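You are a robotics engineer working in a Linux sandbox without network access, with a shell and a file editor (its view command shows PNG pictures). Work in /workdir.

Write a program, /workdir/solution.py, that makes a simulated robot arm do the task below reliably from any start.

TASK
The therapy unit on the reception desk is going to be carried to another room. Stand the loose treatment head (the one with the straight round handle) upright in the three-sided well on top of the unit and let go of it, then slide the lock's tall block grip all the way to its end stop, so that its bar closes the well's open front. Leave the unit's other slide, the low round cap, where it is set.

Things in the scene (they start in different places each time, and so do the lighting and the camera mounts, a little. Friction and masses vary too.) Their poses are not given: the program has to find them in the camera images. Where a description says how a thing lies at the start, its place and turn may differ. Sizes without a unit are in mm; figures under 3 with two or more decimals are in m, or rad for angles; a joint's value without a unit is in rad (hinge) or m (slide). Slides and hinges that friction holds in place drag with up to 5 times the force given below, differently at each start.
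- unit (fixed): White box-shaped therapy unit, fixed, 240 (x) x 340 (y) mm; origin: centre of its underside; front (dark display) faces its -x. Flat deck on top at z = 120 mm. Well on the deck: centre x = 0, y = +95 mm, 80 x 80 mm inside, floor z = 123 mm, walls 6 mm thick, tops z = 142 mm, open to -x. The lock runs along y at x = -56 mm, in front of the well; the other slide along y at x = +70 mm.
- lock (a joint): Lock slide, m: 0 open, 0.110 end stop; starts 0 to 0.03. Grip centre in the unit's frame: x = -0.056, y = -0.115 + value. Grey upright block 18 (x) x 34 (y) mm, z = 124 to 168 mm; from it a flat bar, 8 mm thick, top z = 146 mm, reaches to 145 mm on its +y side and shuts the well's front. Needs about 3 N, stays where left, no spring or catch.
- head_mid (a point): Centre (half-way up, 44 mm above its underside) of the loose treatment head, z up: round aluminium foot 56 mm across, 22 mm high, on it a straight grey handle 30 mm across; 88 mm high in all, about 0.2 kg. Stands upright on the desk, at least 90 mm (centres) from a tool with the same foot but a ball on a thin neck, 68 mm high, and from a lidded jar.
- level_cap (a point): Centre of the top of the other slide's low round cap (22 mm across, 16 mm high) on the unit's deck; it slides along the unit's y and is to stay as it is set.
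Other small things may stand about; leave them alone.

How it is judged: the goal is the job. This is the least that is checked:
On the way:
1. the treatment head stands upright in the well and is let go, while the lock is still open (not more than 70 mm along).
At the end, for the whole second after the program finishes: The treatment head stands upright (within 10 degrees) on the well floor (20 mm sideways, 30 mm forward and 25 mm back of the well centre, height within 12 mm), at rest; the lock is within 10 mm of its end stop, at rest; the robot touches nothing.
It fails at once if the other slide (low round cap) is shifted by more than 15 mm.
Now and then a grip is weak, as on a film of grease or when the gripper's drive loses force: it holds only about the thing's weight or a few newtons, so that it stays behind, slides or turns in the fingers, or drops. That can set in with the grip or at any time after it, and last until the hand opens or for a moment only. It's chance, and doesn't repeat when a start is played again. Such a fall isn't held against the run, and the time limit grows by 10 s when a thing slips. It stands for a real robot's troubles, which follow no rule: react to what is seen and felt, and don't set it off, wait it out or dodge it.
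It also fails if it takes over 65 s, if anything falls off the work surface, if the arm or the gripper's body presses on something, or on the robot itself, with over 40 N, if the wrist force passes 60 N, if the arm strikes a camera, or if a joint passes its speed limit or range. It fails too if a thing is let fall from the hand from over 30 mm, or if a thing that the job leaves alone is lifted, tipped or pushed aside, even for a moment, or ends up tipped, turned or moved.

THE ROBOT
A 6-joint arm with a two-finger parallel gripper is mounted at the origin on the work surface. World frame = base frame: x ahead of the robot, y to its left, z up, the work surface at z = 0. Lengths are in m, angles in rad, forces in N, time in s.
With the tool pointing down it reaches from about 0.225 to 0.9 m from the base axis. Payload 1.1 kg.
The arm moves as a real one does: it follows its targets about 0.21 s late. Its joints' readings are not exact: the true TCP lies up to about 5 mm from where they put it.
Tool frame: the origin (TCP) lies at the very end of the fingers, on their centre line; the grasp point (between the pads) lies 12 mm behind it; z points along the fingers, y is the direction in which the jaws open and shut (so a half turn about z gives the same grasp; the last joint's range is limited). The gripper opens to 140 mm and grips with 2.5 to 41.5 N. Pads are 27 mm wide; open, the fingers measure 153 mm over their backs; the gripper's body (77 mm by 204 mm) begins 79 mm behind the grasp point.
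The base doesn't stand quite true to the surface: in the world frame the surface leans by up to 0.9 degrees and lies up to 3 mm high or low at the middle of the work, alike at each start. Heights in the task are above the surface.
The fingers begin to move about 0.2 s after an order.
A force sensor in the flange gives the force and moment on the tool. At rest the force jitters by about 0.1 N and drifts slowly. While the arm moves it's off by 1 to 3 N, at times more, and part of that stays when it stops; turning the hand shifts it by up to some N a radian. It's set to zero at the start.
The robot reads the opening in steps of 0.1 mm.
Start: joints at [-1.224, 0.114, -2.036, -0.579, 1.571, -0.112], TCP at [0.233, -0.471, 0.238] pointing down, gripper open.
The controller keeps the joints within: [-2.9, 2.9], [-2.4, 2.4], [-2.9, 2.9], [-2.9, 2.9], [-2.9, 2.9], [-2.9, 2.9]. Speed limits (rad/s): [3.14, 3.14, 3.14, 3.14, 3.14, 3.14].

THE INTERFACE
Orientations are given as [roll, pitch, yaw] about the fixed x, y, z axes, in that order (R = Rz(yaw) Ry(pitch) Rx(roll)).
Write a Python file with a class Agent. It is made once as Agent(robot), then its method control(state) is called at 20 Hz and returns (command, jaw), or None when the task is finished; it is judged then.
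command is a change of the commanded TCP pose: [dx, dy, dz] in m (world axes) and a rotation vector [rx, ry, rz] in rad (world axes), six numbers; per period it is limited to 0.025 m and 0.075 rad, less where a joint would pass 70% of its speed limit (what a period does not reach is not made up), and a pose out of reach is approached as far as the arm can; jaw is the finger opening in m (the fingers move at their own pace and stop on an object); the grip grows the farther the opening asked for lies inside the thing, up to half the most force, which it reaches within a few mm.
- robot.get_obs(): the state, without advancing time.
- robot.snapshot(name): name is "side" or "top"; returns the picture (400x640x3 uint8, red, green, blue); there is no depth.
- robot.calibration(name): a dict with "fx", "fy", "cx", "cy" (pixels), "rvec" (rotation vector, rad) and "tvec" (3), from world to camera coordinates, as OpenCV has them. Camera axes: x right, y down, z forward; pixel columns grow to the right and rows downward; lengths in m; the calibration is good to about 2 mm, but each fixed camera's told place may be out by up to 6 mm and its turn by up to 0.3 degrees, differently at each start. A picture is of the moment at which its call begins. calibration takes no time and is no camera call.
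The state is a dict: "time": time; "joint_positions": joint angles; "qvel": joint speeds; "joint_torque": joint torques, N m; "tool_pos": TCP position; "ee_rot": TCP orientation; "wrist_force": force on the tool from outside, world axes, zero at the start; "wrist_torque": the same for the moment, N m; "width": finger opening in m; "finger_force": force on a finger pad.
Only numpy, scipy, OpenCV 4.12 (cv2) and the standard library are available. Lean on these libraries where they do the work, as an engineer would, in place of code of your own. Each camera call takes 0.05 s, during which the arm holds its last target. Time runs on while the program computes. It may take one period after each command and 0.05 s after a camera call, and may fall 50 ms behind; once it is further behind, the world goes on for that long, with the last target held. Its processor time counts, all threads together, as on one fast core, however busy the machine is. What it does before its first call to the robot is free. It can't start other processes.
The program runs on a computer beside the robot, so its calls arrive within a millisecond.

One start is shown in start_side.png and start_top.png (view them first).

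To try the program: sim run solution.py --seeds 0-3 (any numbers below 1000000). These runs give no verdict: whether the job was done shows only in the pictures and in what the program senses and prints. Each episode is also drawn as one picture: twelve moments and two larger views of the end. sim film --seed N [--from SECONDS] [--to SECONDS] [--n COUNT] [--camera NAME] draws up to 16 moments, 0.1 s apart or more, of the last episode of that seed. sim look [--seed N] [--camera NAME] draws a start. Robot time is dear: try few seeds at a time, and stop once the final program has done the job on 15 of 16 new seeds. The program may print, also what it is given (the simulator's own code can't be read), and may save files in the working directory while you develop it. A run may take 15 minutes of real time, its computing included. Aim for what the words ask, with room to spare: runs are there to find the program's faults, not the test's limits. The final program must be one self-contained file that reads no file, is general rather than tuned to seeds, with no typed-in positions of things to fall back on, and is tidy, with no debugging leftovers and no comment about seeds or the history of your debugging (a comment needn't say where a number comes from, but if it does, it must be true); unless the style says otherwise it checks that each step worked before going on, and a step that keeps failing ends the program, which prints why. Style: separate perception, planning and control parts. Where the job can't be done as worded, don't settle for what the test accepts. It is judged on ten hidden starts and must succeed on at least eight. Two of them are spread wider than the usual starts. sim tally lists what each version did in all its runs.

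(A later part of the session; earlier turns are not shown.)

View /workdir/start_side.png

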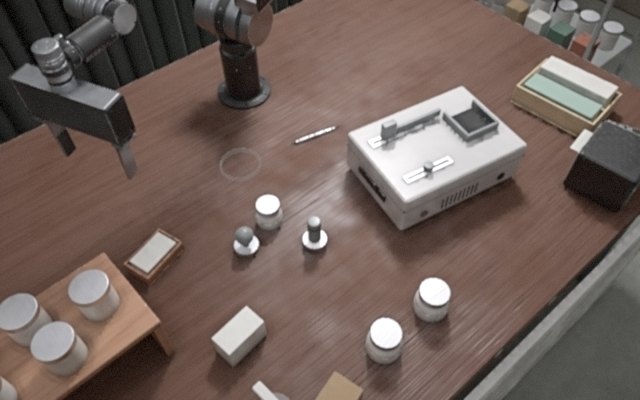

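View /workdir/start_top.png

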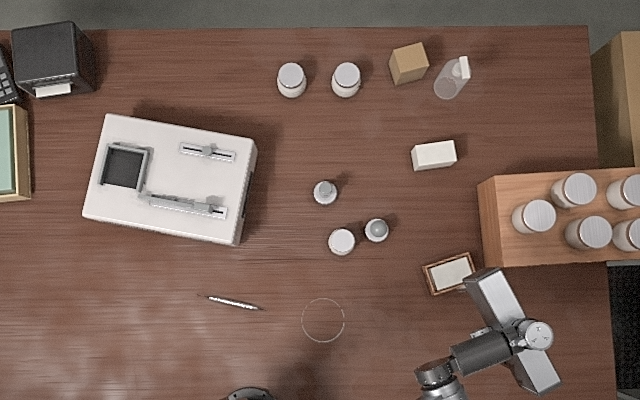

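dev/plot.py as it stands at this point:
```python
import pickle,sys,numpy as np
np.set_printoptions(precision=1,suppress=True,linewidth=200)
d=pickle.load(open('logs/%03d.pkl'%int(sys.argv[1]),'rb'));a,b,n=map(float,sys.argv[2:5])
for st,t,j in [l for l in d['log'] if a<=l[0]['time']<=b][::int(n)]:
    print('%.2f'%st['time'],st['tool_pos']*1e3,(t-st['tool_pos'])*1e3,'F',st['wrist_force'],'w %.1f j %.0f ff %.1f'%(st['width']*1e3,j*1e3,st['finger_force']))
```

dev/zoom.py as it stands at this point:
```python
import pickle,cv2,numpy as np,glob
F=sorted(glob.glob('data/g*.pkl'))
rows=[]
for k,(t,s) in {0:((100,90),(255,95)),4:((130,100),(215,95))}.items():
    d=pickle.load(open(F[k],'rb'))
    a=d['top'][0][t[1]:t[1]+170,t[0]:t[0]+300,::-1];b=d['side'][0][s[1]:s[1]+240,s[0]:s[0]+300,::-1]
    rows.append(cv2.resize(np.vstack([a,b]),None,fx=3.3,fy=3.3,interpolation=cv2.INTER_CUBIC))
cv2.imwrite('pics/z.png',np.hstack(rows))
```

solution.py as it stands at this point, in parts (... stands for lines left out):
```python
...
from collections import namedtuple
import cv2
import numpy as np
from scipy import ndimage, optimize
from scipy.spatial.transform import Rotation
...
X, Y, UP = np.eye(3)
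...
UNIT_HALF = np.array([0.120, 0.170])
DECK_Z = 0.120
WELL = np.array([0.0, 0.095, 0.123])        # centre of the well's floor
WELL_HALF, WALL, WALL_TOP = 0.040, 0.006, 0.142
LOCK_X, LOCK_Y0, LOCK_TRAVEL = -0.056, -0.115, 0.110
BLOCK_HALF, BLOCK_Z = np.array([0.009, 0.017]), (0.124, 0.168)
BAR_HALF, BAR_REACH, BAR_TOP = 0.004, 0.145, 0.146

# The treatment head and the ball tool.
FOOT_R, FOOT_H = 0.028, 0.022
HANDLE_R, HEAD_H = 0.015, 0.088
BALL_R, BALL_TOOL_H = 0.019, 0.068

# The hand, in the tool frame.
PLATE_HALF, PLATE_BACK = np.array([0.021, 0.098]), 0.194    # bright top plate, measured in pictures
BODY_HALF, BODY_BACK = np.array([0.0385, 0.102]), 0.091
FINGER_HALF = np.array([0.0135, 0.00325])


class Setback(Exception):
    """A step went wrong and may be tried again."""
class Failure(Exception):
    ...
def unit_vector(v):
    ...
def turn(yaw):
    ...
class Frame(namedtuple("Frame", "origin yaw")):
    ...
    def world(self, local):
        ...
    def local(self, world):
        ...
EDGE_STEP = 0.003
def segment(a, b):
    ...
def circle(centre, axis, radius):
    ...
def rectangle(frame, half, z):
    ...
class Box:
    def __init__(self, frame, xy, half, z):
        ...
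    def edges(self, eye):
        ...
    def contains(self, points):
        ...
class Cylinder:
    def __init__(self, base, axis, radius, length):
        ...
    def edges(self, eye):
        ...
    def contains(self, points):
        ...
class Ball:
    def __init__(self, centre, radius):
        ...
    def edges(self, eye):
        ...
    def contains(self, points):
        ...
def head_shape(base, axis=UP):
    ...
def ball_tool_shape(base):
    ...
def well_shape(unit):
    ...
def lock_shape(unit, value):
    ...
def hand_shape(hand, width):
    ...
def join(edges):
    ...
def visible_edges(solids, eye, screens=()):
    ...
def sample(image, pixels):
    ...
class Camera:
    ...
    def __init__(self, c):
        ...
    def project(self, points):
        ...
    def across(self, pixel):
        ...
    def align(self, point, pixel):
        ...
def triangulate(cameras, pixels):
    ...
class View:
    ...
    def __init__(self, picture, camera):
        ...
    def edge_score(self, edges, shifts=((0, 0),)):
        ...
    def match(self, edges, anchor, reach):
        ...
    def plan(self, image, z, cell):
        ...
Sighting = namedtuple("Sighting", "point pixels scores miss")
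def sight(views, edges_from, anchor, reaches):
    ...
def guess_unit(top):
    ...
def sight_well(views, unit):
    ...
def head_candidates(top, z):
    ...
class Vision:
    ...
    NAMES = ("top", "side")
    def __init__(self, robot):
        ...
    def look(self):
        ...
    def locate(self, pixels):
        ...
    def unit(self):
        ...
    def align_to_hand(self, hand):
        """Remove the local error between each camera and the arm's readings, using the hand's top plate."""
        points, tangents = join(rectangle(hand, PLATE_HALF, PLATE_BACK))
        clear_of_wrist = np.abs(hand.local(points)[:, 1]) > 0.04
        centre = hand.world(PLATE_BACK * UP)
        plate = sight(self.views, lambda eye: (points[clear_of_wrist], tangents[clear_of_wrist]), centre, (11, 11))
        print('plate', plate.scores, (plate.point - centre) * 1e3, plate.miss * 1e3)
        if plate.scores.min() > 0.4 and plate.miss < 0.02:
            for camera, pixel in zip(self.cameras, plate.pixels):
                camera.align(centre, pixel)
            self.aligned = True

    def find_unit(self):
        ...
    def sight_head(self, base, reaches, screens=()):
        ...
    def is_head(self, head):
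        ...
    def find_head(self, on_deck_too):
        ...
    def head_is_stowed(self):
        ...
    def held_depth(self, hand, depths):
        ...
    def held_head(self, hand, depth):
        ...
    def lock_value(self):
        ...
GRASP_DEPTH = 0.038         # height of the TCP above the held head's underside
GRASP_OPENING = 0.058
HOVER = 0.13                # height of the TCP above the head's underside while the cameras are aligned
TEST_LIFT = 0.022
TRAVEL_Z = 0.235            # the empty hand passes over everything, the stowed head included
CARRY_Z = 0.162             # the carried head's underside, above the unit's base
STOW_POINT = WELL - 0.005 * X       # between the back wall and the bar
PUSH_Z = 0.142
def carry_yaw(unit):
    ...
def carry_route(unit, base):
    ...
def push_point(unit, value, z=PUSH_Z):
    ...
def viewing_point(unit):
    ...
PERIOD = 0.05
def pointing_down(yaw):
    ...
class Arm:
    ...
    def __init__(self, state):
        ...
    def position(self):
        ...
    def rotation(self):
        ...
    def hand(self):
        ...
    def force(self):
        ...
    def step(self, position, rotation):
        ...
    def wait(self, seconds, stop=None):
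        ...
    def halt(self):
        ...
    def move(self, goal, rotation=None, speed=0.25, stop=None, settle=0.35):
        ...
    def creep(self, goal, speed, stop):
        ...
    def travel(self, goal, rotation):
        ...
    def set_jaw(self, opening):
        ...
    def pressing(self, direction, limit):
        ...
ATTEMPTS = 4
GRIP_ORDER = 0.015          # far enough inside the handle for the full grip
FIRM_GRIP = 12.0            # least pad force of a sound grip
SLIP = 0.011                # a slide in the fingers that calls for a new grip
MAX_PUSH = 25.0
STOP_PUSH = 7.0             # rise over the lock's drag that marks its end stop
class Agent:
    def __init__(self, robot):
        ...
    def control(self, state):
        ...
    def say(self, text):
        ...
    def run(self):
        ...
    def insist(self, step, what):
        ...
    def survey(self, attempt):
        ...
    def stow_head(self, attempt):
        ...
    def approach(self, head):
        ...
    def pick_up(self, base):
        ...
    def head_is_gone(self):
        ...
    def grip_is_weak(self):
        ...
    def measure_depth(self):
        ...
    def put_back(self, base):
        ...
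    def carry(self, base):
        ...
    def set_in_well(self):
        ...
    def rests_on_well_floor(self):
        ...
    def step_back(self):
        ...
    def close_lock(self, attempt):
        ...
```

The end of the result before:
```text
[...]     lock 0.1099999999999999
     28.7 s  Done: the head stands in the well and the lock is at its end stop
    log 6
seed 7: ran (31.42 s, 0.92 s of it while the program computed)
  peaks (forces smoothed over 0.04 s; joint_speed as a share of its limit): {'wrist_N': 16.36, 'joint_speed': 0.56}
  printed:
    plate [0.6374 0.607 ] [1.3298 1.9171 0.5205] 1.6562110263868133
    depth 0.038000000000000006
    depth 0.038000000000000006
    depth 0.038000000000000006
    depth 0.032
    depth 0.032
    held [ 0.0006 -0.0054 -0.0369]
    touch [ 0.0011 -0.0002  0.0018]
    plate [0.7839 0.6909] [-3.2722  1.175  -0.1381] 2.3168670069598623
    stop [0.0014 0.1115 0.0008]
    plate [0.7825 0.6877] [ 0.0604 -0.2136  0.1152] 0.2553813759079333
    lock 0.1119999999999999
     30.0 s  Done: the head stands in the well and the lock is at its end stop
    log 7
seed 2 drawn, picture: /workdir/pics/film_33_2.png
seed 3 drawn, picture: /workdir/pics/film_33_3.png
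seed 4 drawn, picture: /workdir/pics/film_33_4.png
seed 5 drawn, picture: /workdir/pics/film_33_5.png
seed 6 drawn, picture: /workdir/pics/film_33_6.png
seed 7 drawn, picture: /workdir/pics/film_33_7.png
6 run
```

```bash
cd /workdir; python3 dev/plot.py 5 5.2 9.5 2; cat > dev/t4.py <<'E'
import pickle,sys
exec(open('solution.py').read())
rows=[]
for k in sys.argv[1:]:
  d=pickle.load(open('logs/%03d.pkl'%int(k),'rb'));P=d['pics'];r=[]
  for i in (2,3,-4,-3,-2,-1):
    n,p,st=P[i];c=Camera(d['cal'][n]);v=View(p,c);hand=Frame(st['tool_pos'],st['ee_rot'][2])
    pts,T=join(rectangle(hand,PLATE_HALF,PLATE_BACK));m=np.abs(hand.local(pts)[:,1])>.04;a=hand.world(PLATE_BACK*UP)
    s,u=v.match((pts[m],T[m]),a,11);u0=u.round()
    z=cv2.resize(cv2.getRectSubPix(p[:,:,::-1].copy(),(151,151),tuple(u0)),None,fx=4,fy=4,interpolation=cv2.INTER_CUBIC)
    for q in c.project(pts[m])+u-c.project(a): cv2.circle(z,tuple(((q-u0+75.5)*4-.5).round().astype(int)),1,(0,255,0),-1)
    r.append(z)
  rows+=[np.hstack(r[0::2]),np.hstack(r[1::2])]
cv2.imwrite('pics/z.png',np.vstack(rows))
E
python3 dev/t4.py 6
```

View /workdir/pics/z.png

View /workdir/pics/film_33_6.png

```text
5.20 [ 400.8 -248.8   51.2] [-0.2  0.7 -7.6] F [2.  0.  0.6] w 58.0 j 58 ff 0.0
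5.30 [ 400.8 -248.7   47.6] [-0.2  0.7 -4. ] F [ 2.6 -0.3 -0.5] w 58.0 j 58 ff 0.0
5.40 [ 400.8 -248.8   45.7] [-0.2  0.7 -2.1] F [ 2.4 -0.1 -0.5] w 58.0 j 58 ff 0.0
5.50 [ 400.9 -248.8   45. ] [-0.3  0.8 -1.4] F [ 2.6 -0.5 -0.1] w 58.0 j 15 ff 0.0
5.60 [ 401.  -248.9   44.8] [-0.4  0.8 -1.2] F [ 2.8 -0.7 -0.3] w 58.0 j 15 ff 0.0
5.70 [ 401.  -248.9   44.7] [-0.3  0.8 -1.1] F [ 2.7 -0.8 -0.3] w 53.3 j 15 ff 0.0
5.80 [ 400.8 -248.9   44.5] [-0.2  0.9 -0.9] F [ 1.5 -1.1 -0.2] w 34.4 j 15 ff 0.0
5.90 [ 400.9 -248.9   44.5] [-0.3  0.8 -0.9] F [ 2.1 -0.6  0.9] w 29.5 j 15 ff 20.7
6.00 [ 400.9 -248.9   44.5] [-0.2  0.8  0.3] F [ 1.9 -0.6  1.1] w 29.5 j 15 ff 20.7
6.10 [ 400.9 -248.9   44.5] [-0.1  0.2 -1.2] F [ 2.5 -0.8  0.3] w 29.8 j 15 ff 4.5
6.30 [ 400.5 -248.8   44.2] [ 0.2  0.5 -3.4] F [ 2.7 -0.6  0.2] w 29.8 j 15 ff 4.3
6.40 [ 400.5 -248.9   43.9] [ 0.1  0.8 -4.3] F [ 2.1 -0.4  0.3] w 29.8 j 15 ff 4.3
6.50 [ 400.9 -249.1   42.6] [-0.2  1.  -3. ] F [ 2.6 -0.   0.5] w 29.8 j 15 ff 4.3
6.60 [ 400.9 -249.2   41.3] [-0.3  1.1 -1.7] F [ 1.9 -0.1  0.3] w 29.8 j 15 ff 4.3
6.70 [ 401.1 -249.3   40.8] [-0.4  1.2 -1.2] F [ 2.1 -0.3  0.8] w 29.8 j 58 ff 4.3
6.80 [ 401.1 -249.3   40.7] [-0.5  1.2 -1.1] F [ 2.1 -0.6  0.7] w 29.8 j 58 ff 4.3
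6.90 [ 401.1 -249.3   40.7] [-0.5  1.2 -1.1] F [ 2.4 -0.6  0.7] w 29.8 j 58 ff 4.3
7.00 [ 400.9 -249.1   40.5] [-0.3  1.1 -0.9] F [ 2.5 -0.2  0.1] w 43.3 j 58 ff 0.0
7.10 [ 400.8 -249.    40.4] [-0.2  1.  -0.8] F [ 2.5 -0.4  0.1] w 56.0 j 58 ff 0.0
7.20 [ 400.8 -249.    40.3] [-0.1  1.  -0.7] F [ 2.3 -0.4  0.2] w 57.7 j 58 ff 0.0
7.30 [ 400.7 -249.    40.3] [-0.1  0.9 -0.7] F [ 2.3 -0.6  0.1] w 58.0 j 58 ff 0.0
7.40 [ 400.8 -249.    40.3] [-0.1  1.   1.2] F [ 2.4 -0.7  0.2] w 58.0 j 58 ff 0.0
7.50 [ 400.8 -249.    40.4] [-0.1  1.   3.2] F [ 2.5 -0.6 -0.2] w 58.0 j 58 ff 0.0
7.60 [ 400.5 -248.8   41.2] [0.1 0.7 2.4] F [ 2.1 -0.6 -0.6] w 58.0 j 58 ff 0.0
7.70 [ 400.6 -248.7   42.8] [0.1 0.6 0.8] F [ 2.1 -0.8 -0.2] w 58.0 j 58 ff 0.0
7.80 [ 400.6 -248.6   43.6] [ 0.1  0.5 -0. ] F [ 1.7 -0.2 -0. ] w 58.0 j 15 ff 0.0
7.90 [ 400.5 -248.5   43.9] [ 0.1  0.4 -0.3] F [ 1.9 -0.2 -0.3] w 58.0 j 15 ff 0.0
8.00 [ 400.5 -248.4   43.9] [ 0.2  0.4 -0.3] F [ 1.9 -0.3 -0.5] w 53.3 j 15 ff 0.0
8.10 [ 400.6 -248.5   44. ] [ 0.1  0.4 -0.4] F [ 1.9 -0.  -0.3] w 34.4 j 15 ff 0.0
8.20 [ 400.6 -248.5   44.1] [ 0.   0.5 -0.5] F [ 1.8 -0.  -0.7] w 29.5 j 15 ff 20.7
8.30 [ 400.6 -248.5   44.1] [0.  0.5 0.7] F [ 1.7  0.  -0.8] w 29.5 j 15 ff 20.7
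8.40 [ 400.6 -248.5   44.1] [0.1 0.4 8.2] F [ 2.   0.  -1.9] w 29.5 j 15 ff 20.7
8.50 [ 400.3 -248.3   45.5] [ 0.3  0.2 15.7] F [ 2.2  0.1 -2. ] w 29.5 j 15 ff 20.7
8.60 [ 400.4 -248.4   50.8] [ 0.2  0.3 14.8] F [ 2.1  0.6 -1.4] w 29.5 j 15 ff 20.7
8.70 [ 401.  -248.9   58.3] [-0.4  0.8  7.2] F [ 3.1 -0.7 -1.4] w 29.5 j 15 ff 20.7
8.80 [ 401.5 -249.2   63.8] [-0.9  1.2  1.8] F [ 2.2  0.1 -1. ] w 29.5 j 15 ff 20.7
8.90 [ 401.2 -249.    65.5] [-0.6  1.   1.2] F [ 2.2 -0.5 -1.4] w 29.5 j 15 ff 20.7
9.10 [ 400.7 -248.6   65.9] [-0.1  0.6  9.4] F [ 1.8 -0.4 -1.6] w 29.5 j 15 ff 20.7
9.20 [ 400.4 -248.4   67.4] [ 0.2  0.3 23. ] F [ 2.5 -0.3 -2. ] w 29.5 j 15 ff 20.7
9.30 [ 400.3 -248.2   73.8] [ 0.4  0.2 36.4] F [ 2.  -0.3 -1.9] w 29.5 j 15 ff 20.7
9.40 [ 400.5 -248.4   86.1] [ 0.1  0.4 46.3] F [ 2.7  0.4 -3. ] w 29.5 j 15 ff 20.7
9.50 [ 400.9 -248.7  103.1] [-0.2  0.6 52.1] F [ 2.2 -0.8 -2.4] w 29.5 j 15 ff 20.7
```

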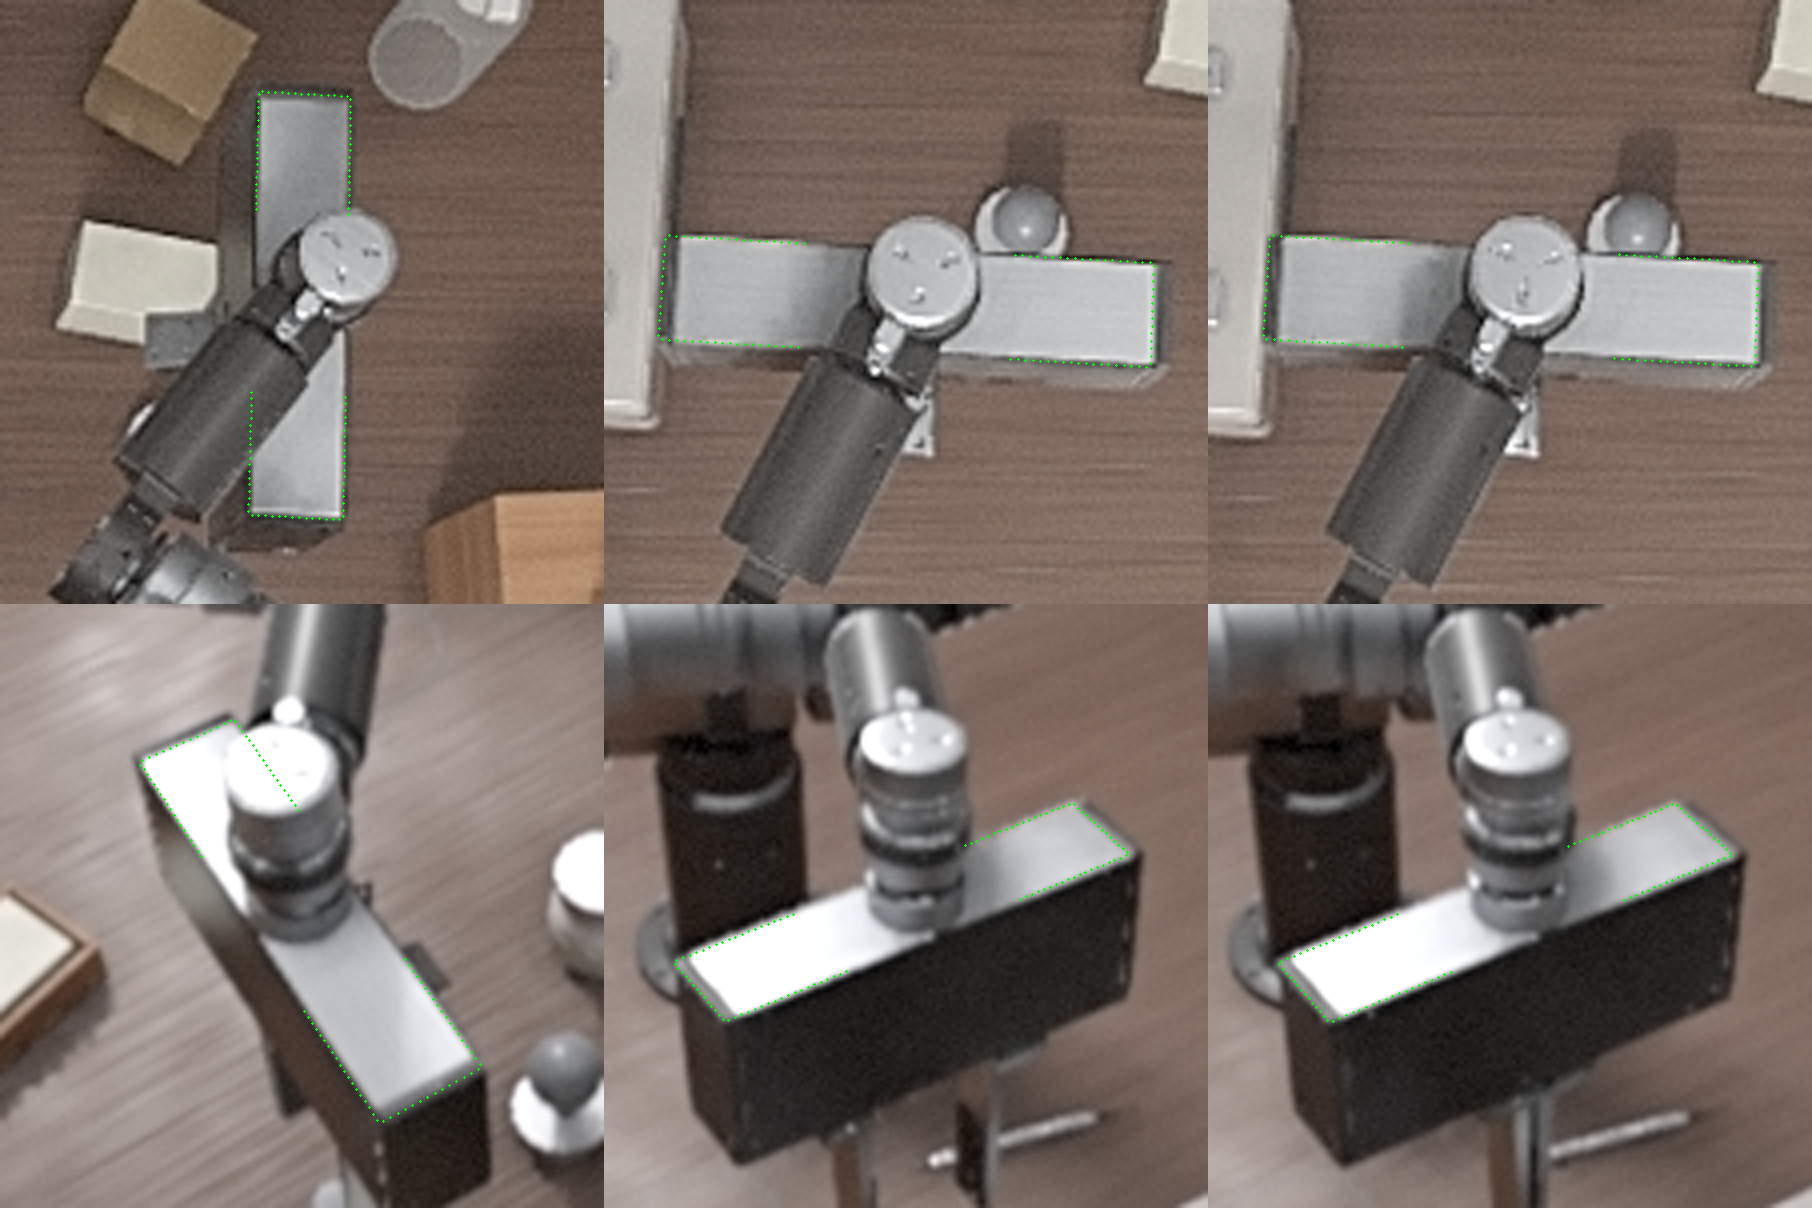

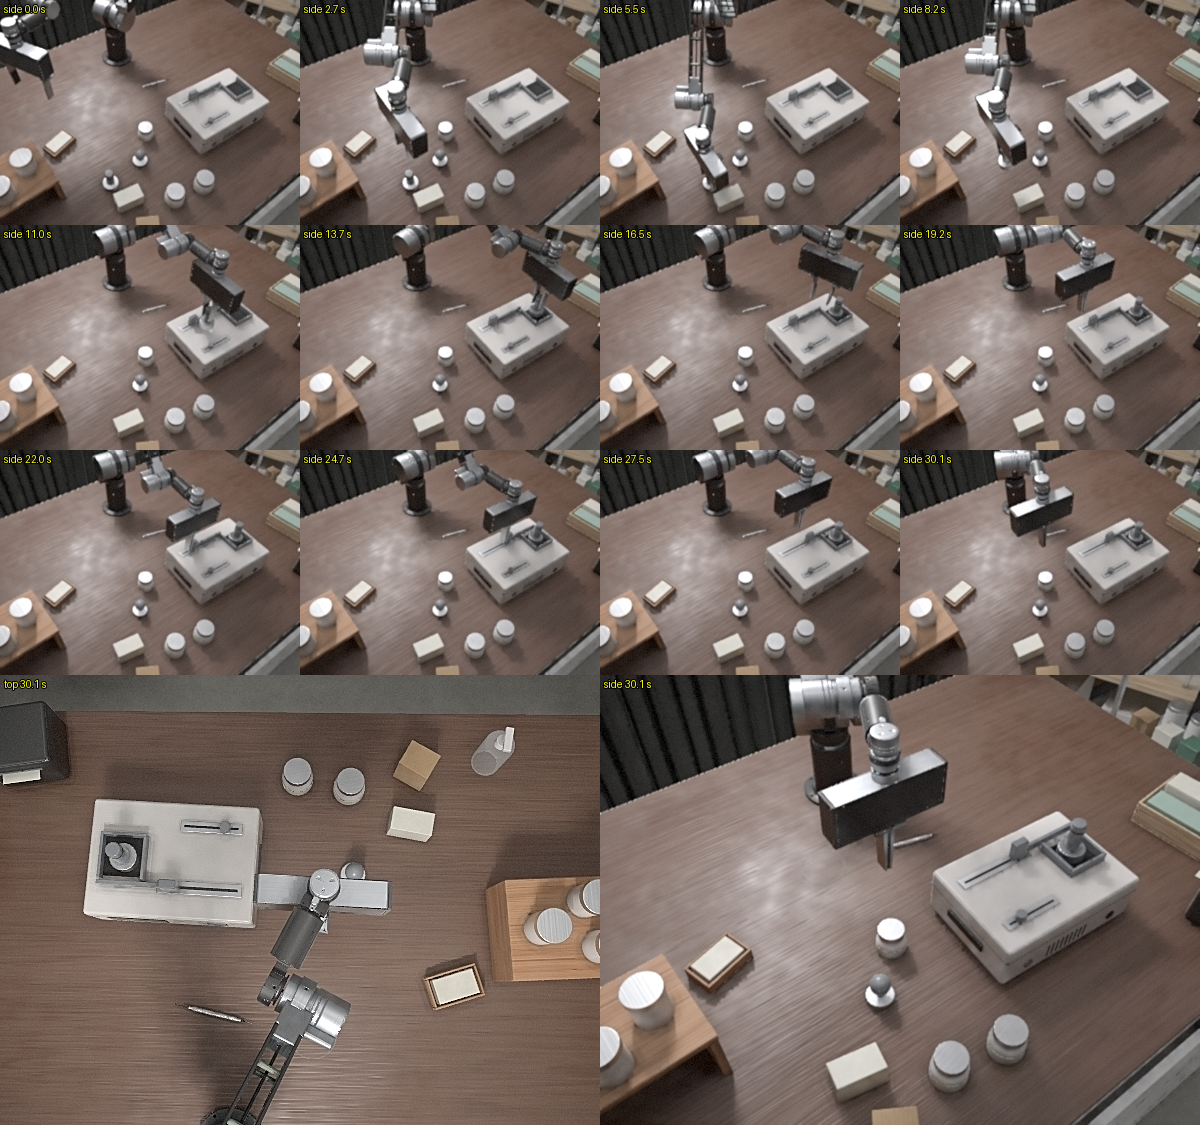

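```bash
cd /workdir; python3 - <<'E'
s=open('solution.py').read()
s=s.replace("np.array([0.021, 0.098]), 0.194","np.array([0.021, 0.0965]), 0.194")
s=s.replace('''        points, tangents = join(rectangle(hand, PLATE_HALF, PLATE_BACK))
''','''        body_ends = rectangle(hand, [PLATE_HALF[0], BODY_HALF[1]], PLATE_BACK)[1::2]
        points, tangents = join(rectangle(hand, PLATE_HALF, PLATE_BACK) + body_ends)
''')
open('solution.py','w').write(s)
E
cat > dev/t5.py <<'E'
import pickle,sys,glob
exec(open('solution.py').read())
np.set_printoptions(precision=1,suppress=True,linewidth=200)
for f in sorted(glob.glob('logs/*')):
  d=pickle.load(open(f,'rb'));P=d['pics'];print(f)
  for i in (2,-4,-2):
    V=[View(P[j][1],Camera(d['cal'][P[j][0]])) for j in (i,i+1)];st=P[i][2];hand=Frame(st['tool_pos'],st['ee_rot'][2]);a=hand.world(PLATE_BACK*UP);o=[]
    for hl,ends in((.098,0),(.0965,0),(.0955,0),(.0965,1),(.0955,1)):
      pts,T=join(rectangle(hand,[.021,hl],PLATE_BACK)+(rectangle(hand,[.021,.102],PLATE_BACK)[1::2] if ends else []));m=np.abs(hand.local(pts)[:,1])>.04
      s=sight(V,lambda e:(pts[m],T[m]),a,(11,11));o.append('%s %.1f %s'%((s.point-a)*1e3,s.miss*1e3,(s.scores*100).astype(int)))
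    print('  ',' | '.join(o))
E
python3 dev/t5.py
cat > dev/drop.py <<'E'
exec(open('/workdir/dev/logrun.py').read())
L=Agent
class Agent(L):
    t0=None
    def control(s,st):
        out=L.control(s,st)
        if out is None: return out
        if s.t0 is None and st['finger_force']>15 and st['tool_pos'][2]>.19:
            u=s.vision.unit
            if not hasattr(s,'y'):
                s.y=eval(open('/workdir/dev/where.txt').read())[int(u.origin[0]*1e6)%len(eval(open('/workdir/dev/where.txt').read()))]
            if u.local(st['tool_pos'])[1]>s.y: s.t0=st['time']; print('INJECT',s.y,st['time'],u.local(st['tool_pos']))
        if s.t0 is not None and st['time']<s.t0+.3: return out[0],.033
        return out
E
echo "[-1,-.3,-.15,-.04]" > dev/where.txt; sim run dev/drop.py --seeds 8-11 | grep -v -e depth -e plate
```

```text
logs/000.pkl
   [4.4 1.  5.7] 3.4 [58 60] | [4.8 2.  4.6] 4.1 [60 60] | [5.2 2.1 5.3] 4.7 [60 59] | [4.8 2.  4.6] 4.1 [57 61] | [5.2 2.1 5.3] 4.7 [57 60]
   [4.3 1.8 4.2] 7.7 [75 73] | [4.6 1.1 4.9] 4.9 [75 73] | [4.8 1.2 5.4] 3.9 [75 73] | [4.9 1.4 5.3] 3.6 [73 69] | [5.  1.2 5.4] 3.3 [73 70]
   [4.5 1.6 4.4] 8.1 [74 73] | [4.8 0.9 5.1] 4.0 [75 73] | [4.9 1.  5.4] 3.7 [75 73] | [4.9 1.2 5.4] 3.3 [73 70] | [4.9 1.2 5.4] 3.3 [73 70]
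logs/001.pkl
   [ -0.2   7.5 -10.7] 4.7 [70 68] | [-1.4  6.9 -9.8] 5.5 [74 70] | [-1.4  7.  -9.4] 5.5 [74 70] | [-1.4  6.9 -9.8] 5.5 [67 66] | [-1.4  6.9 -9.8] 5.5 [67 66]
   [-2.   5.4 -7.8] 5.2 [72 68] | [-2.   8.7 -6.9] 3.6 [76 67] | [-2.1  8.2 -7. ] 4.0 [77 67] | [-2.5  8.8 -7.9] 5.1 [72 67] | [-2.6  8.7 -7.8] 5.4 [72 67]
   [ -3.2   9.3 -10.2] 8.8 [75 67] | [-2.3  9.1 -7.2] 3.7 [76 66] | [-2.4  8.8 -7.5] 4.4 [76 66] | [-2.4  8.4 -7.7] 4.5 [73 65] | [-2.4  8.4 -7.7] 4.5 [73 66]
logs/002.pkl
   [4.8 2.1 1.3] 5.3 [59 63] | [5.1 1.9 1.3] 4.8 [60 65] | [5.3 2.1 0.9] 5.4 [59 64] | [5.1 1.9 1.3] 4.8 [57 59] | [5.2 2.1 1.2] 5.4 [57 59]
   [ 4.1  0.9 -1.5] 4.5 [76 65] | [ 4.3  1.5 -0.9] 5.8 [78 66] | [ 4.5  1.5 -0.8] 5.1 [77 67] | [ 4.2  1.9 -1.1] 5.3 [74 64] | [ 4.5  1.8 -0.9] 5.1 [74 64]
   [ 4.   0.7 -1.5] 4.2 [76 66] | [ 4.2  1.5 -1. ] 5.3 [78 67] | [ 4.2  1.9 -0.8] 5.3 [77 67] | [ 4.2  1.5 -1. ] 5.3 [75 65] | [ 4.2  1.9 -0.8] 5.3 [74 65]
logs/003.pkl
   [-2.3  1.7 -3.6] 0.6 [59 54] | [-2.4  1.9 -4.3] 0.1 [60 55] | [-2.4  1.9 -4.3] 0.1 [60 54] | [-1.6  1.7 -3.4] 0.7 [55 51] | [-2.1  1.8 -4. ] 0.3 [55 51]
   [-3.   3.2 -2.2] 3.8 [74 64] | [-3.2  2.9 -2.1] 4.4 [73 63] | [-2.2  3.  -1.2] 1.9 [75 62] | [-2.9  1.5 -1.6] 1.0 [71 60] | [-2.4  2.5 -1. ] 1.5 [72 60]
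   [-2.8  3.4 -2.1] 4.2 [74 64] | [-3.2  2.8 -2.5] 4.8 [74 63] | [-2.1  2.6 -0.5] 1.7 [74 61] | [-2.   2.8 -0.5] 2.0 [70 58] | [-2.1  2.5 -0.8] 1.3 [72 59]
logs/004.pkl
   [ 9.6  3.2 -2.3] 3.8 [61 48] | [ 9.7  3.  -1.5] 2.9 [62 47] | [ 9.8  3.3 -2.1] 3.0 [61 46] | [ 9.3  3.2 -2. ] 2.8 [63 51] | [ 9.7  3.1 -2.1] 2.6 [62 50]
   [ 7.9  2.5 -2. ] 2.3 [76 68] | [ 7.8  2.5 -2.1] 1.7 [77 69] | [ 7.8  1.3 -1.5] 3.1 [75 68] | [ 7.7  2.2 -1.9] 1.6 [73 62] | [ 7.6  1.5 -1.7] 2.2 [71 61]
   [ 7.8  2.5 -2.5] 1.6 [76 67] | [ 7.8  2.5 -2.1] 1.6 [77 68] | [ 7.8  0.9 -1.4] 3.0 [74 67] | [ 7.6  2.4 -2.2] 2.1 [74 61] | [ 7.6  1.5 -1.7] 2.2 [70 60]
logs/005.pkl
   [-1.9  1.9 -3.2] 0.4 [63 58] | [ 0.1  1.4 -0.2] 2.5 [65 58] | [ 0.1  1.4 -0.8] 1.3 [65 58] | [ 0.5  1.6 -1.6] 1.5 [64 58] | [ 0.8  1.6 -0.9] 1.6 [64 58]
   [-0.6  3.1  0.5] 4.1 [73 73] | [-0.5  1.2  1.4] 1.8 [75 72] | [-0.4  1.6  1.5] 1.4 [74 71] | [-0.5  1.4  1.2] 2.1 [73 71] | [-0.5  1.5  1.6] 1.7 [73 70]
   [-0.7  2.8  0.2] 4.8 [74 73] | [-0.4  0.9  1.5] 1.6 [74 72] | [-0.4  1.5  1.2] 1.8 [75 71] | [-0.5  1.2  1.4] 1.9 [72 71] | [-0.5  1.4  1.2] 2.1 [73 70]
logs/006.pkl
   [ 4.2  4.2 -0.3] 6.5 [66 62] | [3.3 4.2 0.2] 6.3 [66 62] | [3.1 4.2 0.6] 6.0 [65 62] | [3.6 4.2 1.2] 5.6 [61 63] | [3.1 4.2 0.6] 6.0 [60 63]
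   [ 0.3  4.6 -2.8] 0.1 [65 70] | [ 1.6  3.4 -0.3] 5.8 [68 70] | [ 1.3  3.3 -0.4] 5.7 [68 70] | [ 1.4  3.8 -0.6] 6.1 [66 67] | [ 1.5  3.8 -0.5] 5.3 [67 67]
   [ 0.3  4.3 -2.6] 0.1 [67 70] | [ 1.3  3.6 -0.6] 5.7 [69 70] | [ 1.2  3.5 -0.6] 5.4 [69 71] | [ 1.4  3.8 -0.6] 6.1 [67 67] | [ 1.4  3.8 -0.6] 6.1 [68 68]
logs/007.pkl
   [1.3 1.9 0.5] 1.7 [63 60] | [1.6 1.8 1.5] 0.7 [64 61] | [1.8 2.1 0.9] 1.0 [64 59] | [1.7 2.  2. ] 0.3 [62 59] | [1.6 2.1 1.3] 0.7 [61 58]
   [-2.   2.7  0.1] 0.9 [78 68] | [-1.6  1.   1.2] 2.0 [78 70] | [-1.6  1.   1.2] 2.0 [79 70] | [-1.7  0.9  0.9] 1.6 [76 68] | [-1.7  0.9  0.9] 1.6 [76 68]
   [-1.7  2.8  0.6] 0.7 [78 68] | [-1.8  1.1  1.1] 1.4 [78 69] | [-1.6  1.   1.2] 2.0 [78 69] | [-1.8  1.1  1.1] 1.4 [76 68] | [-1.7  0.9  1.3] 1.6 [76 68]
seed 8: ran (15.73 s, 2.88 s of it while the program computed)
  peaks (forces smoothed over 0.04 s; joint_speed as a share of its limit): {'wrist_N': 2.68, 'joint_speed': 0.35}
  printed:
    INJECT -1 7.6667 [-0.1785 -0.4533  0.1892]
      8.4 s  Setback: the head slipped out of the fingers
     10.7 s  Setback: no standing head is seen
     12.2 s  Setback: no standing head is seen
     13.7 s  Setback: no standing head is seen
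     13.7 s  Stopped: could not stand the head in the well in 4 attempts
    log 8
seed 9: ran (17.65 s, 2.8 s of it while the program computed)
  peaks (forces smoothed over 0.04 s; joint_speed as a share of its limit): {'wrist_N': 2.12, 'joint_speed': 0.34}
  printed:
    INJECT -0.3 8.7583 [-0.1889 -0.2988  0.2012]
      9.5 s  Setback: the head slipped out of the fingers
     12.7 s  Setback: no standing head is seen
     14.2 s  Setback: no standing head is seen
     15.7 s  Setback: no standing head is seen
     15.7 s  Stopped: could not stand the head in the well in 4 attempts
    log 9
seed 10: ran (20.38 s, 2.88 s of it while the program computed)
  peaks (forces smoothed over 0.04 s; joint_speed as a share of its limit): {'wrist_N': 2.26, 'joint_speed': 0.43}
  printed:
    INJECT -0.04 10.5333 [-0.0015 -0.0399  0.1998]
     11.2 s  Setback: the head slipped out of the fingers
     15.4 s  Setback: no standing head is seen
     16.9 s  Setback: no standing head is seen
     18.4 s  Setback: no standing head is seen
     18.4 s  Stopped: could not stand the head in the well in 4 attempts
    log 9
seed 11: ran (16.63 s, 3.03 s of it while the program computed)
  peaks (forces smoothed over 0.04 s; joint_speed as a share of its limit): {'wrist_N': 2.72, 'joint_speed': 0.42}
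  printed:
    INJECT -1 8.0 [ 0.0426 -0.3623  0.1893]
      8.7 s  Setback: the head slipped out of the fingers
     11.4 s  Setback: no standing head is seen
     13.0 s  Setback: no standing head is seen
     14.5 s  Setback: no standing head is seen
     14.5 s  Stopped: could not stand the head in the well in 4 attempts
    log 9
seed 8 drawn, picture: /workdir/pics/film_37_8.png
seed 9 drawn, picture: /workdir/pics/film_37_9.png
seed 10 drawn, picture: /workdir/pics/film_37_10.png
seed 11 drawn, picture: /workdir/pics/film_37_11.png
4 run
```

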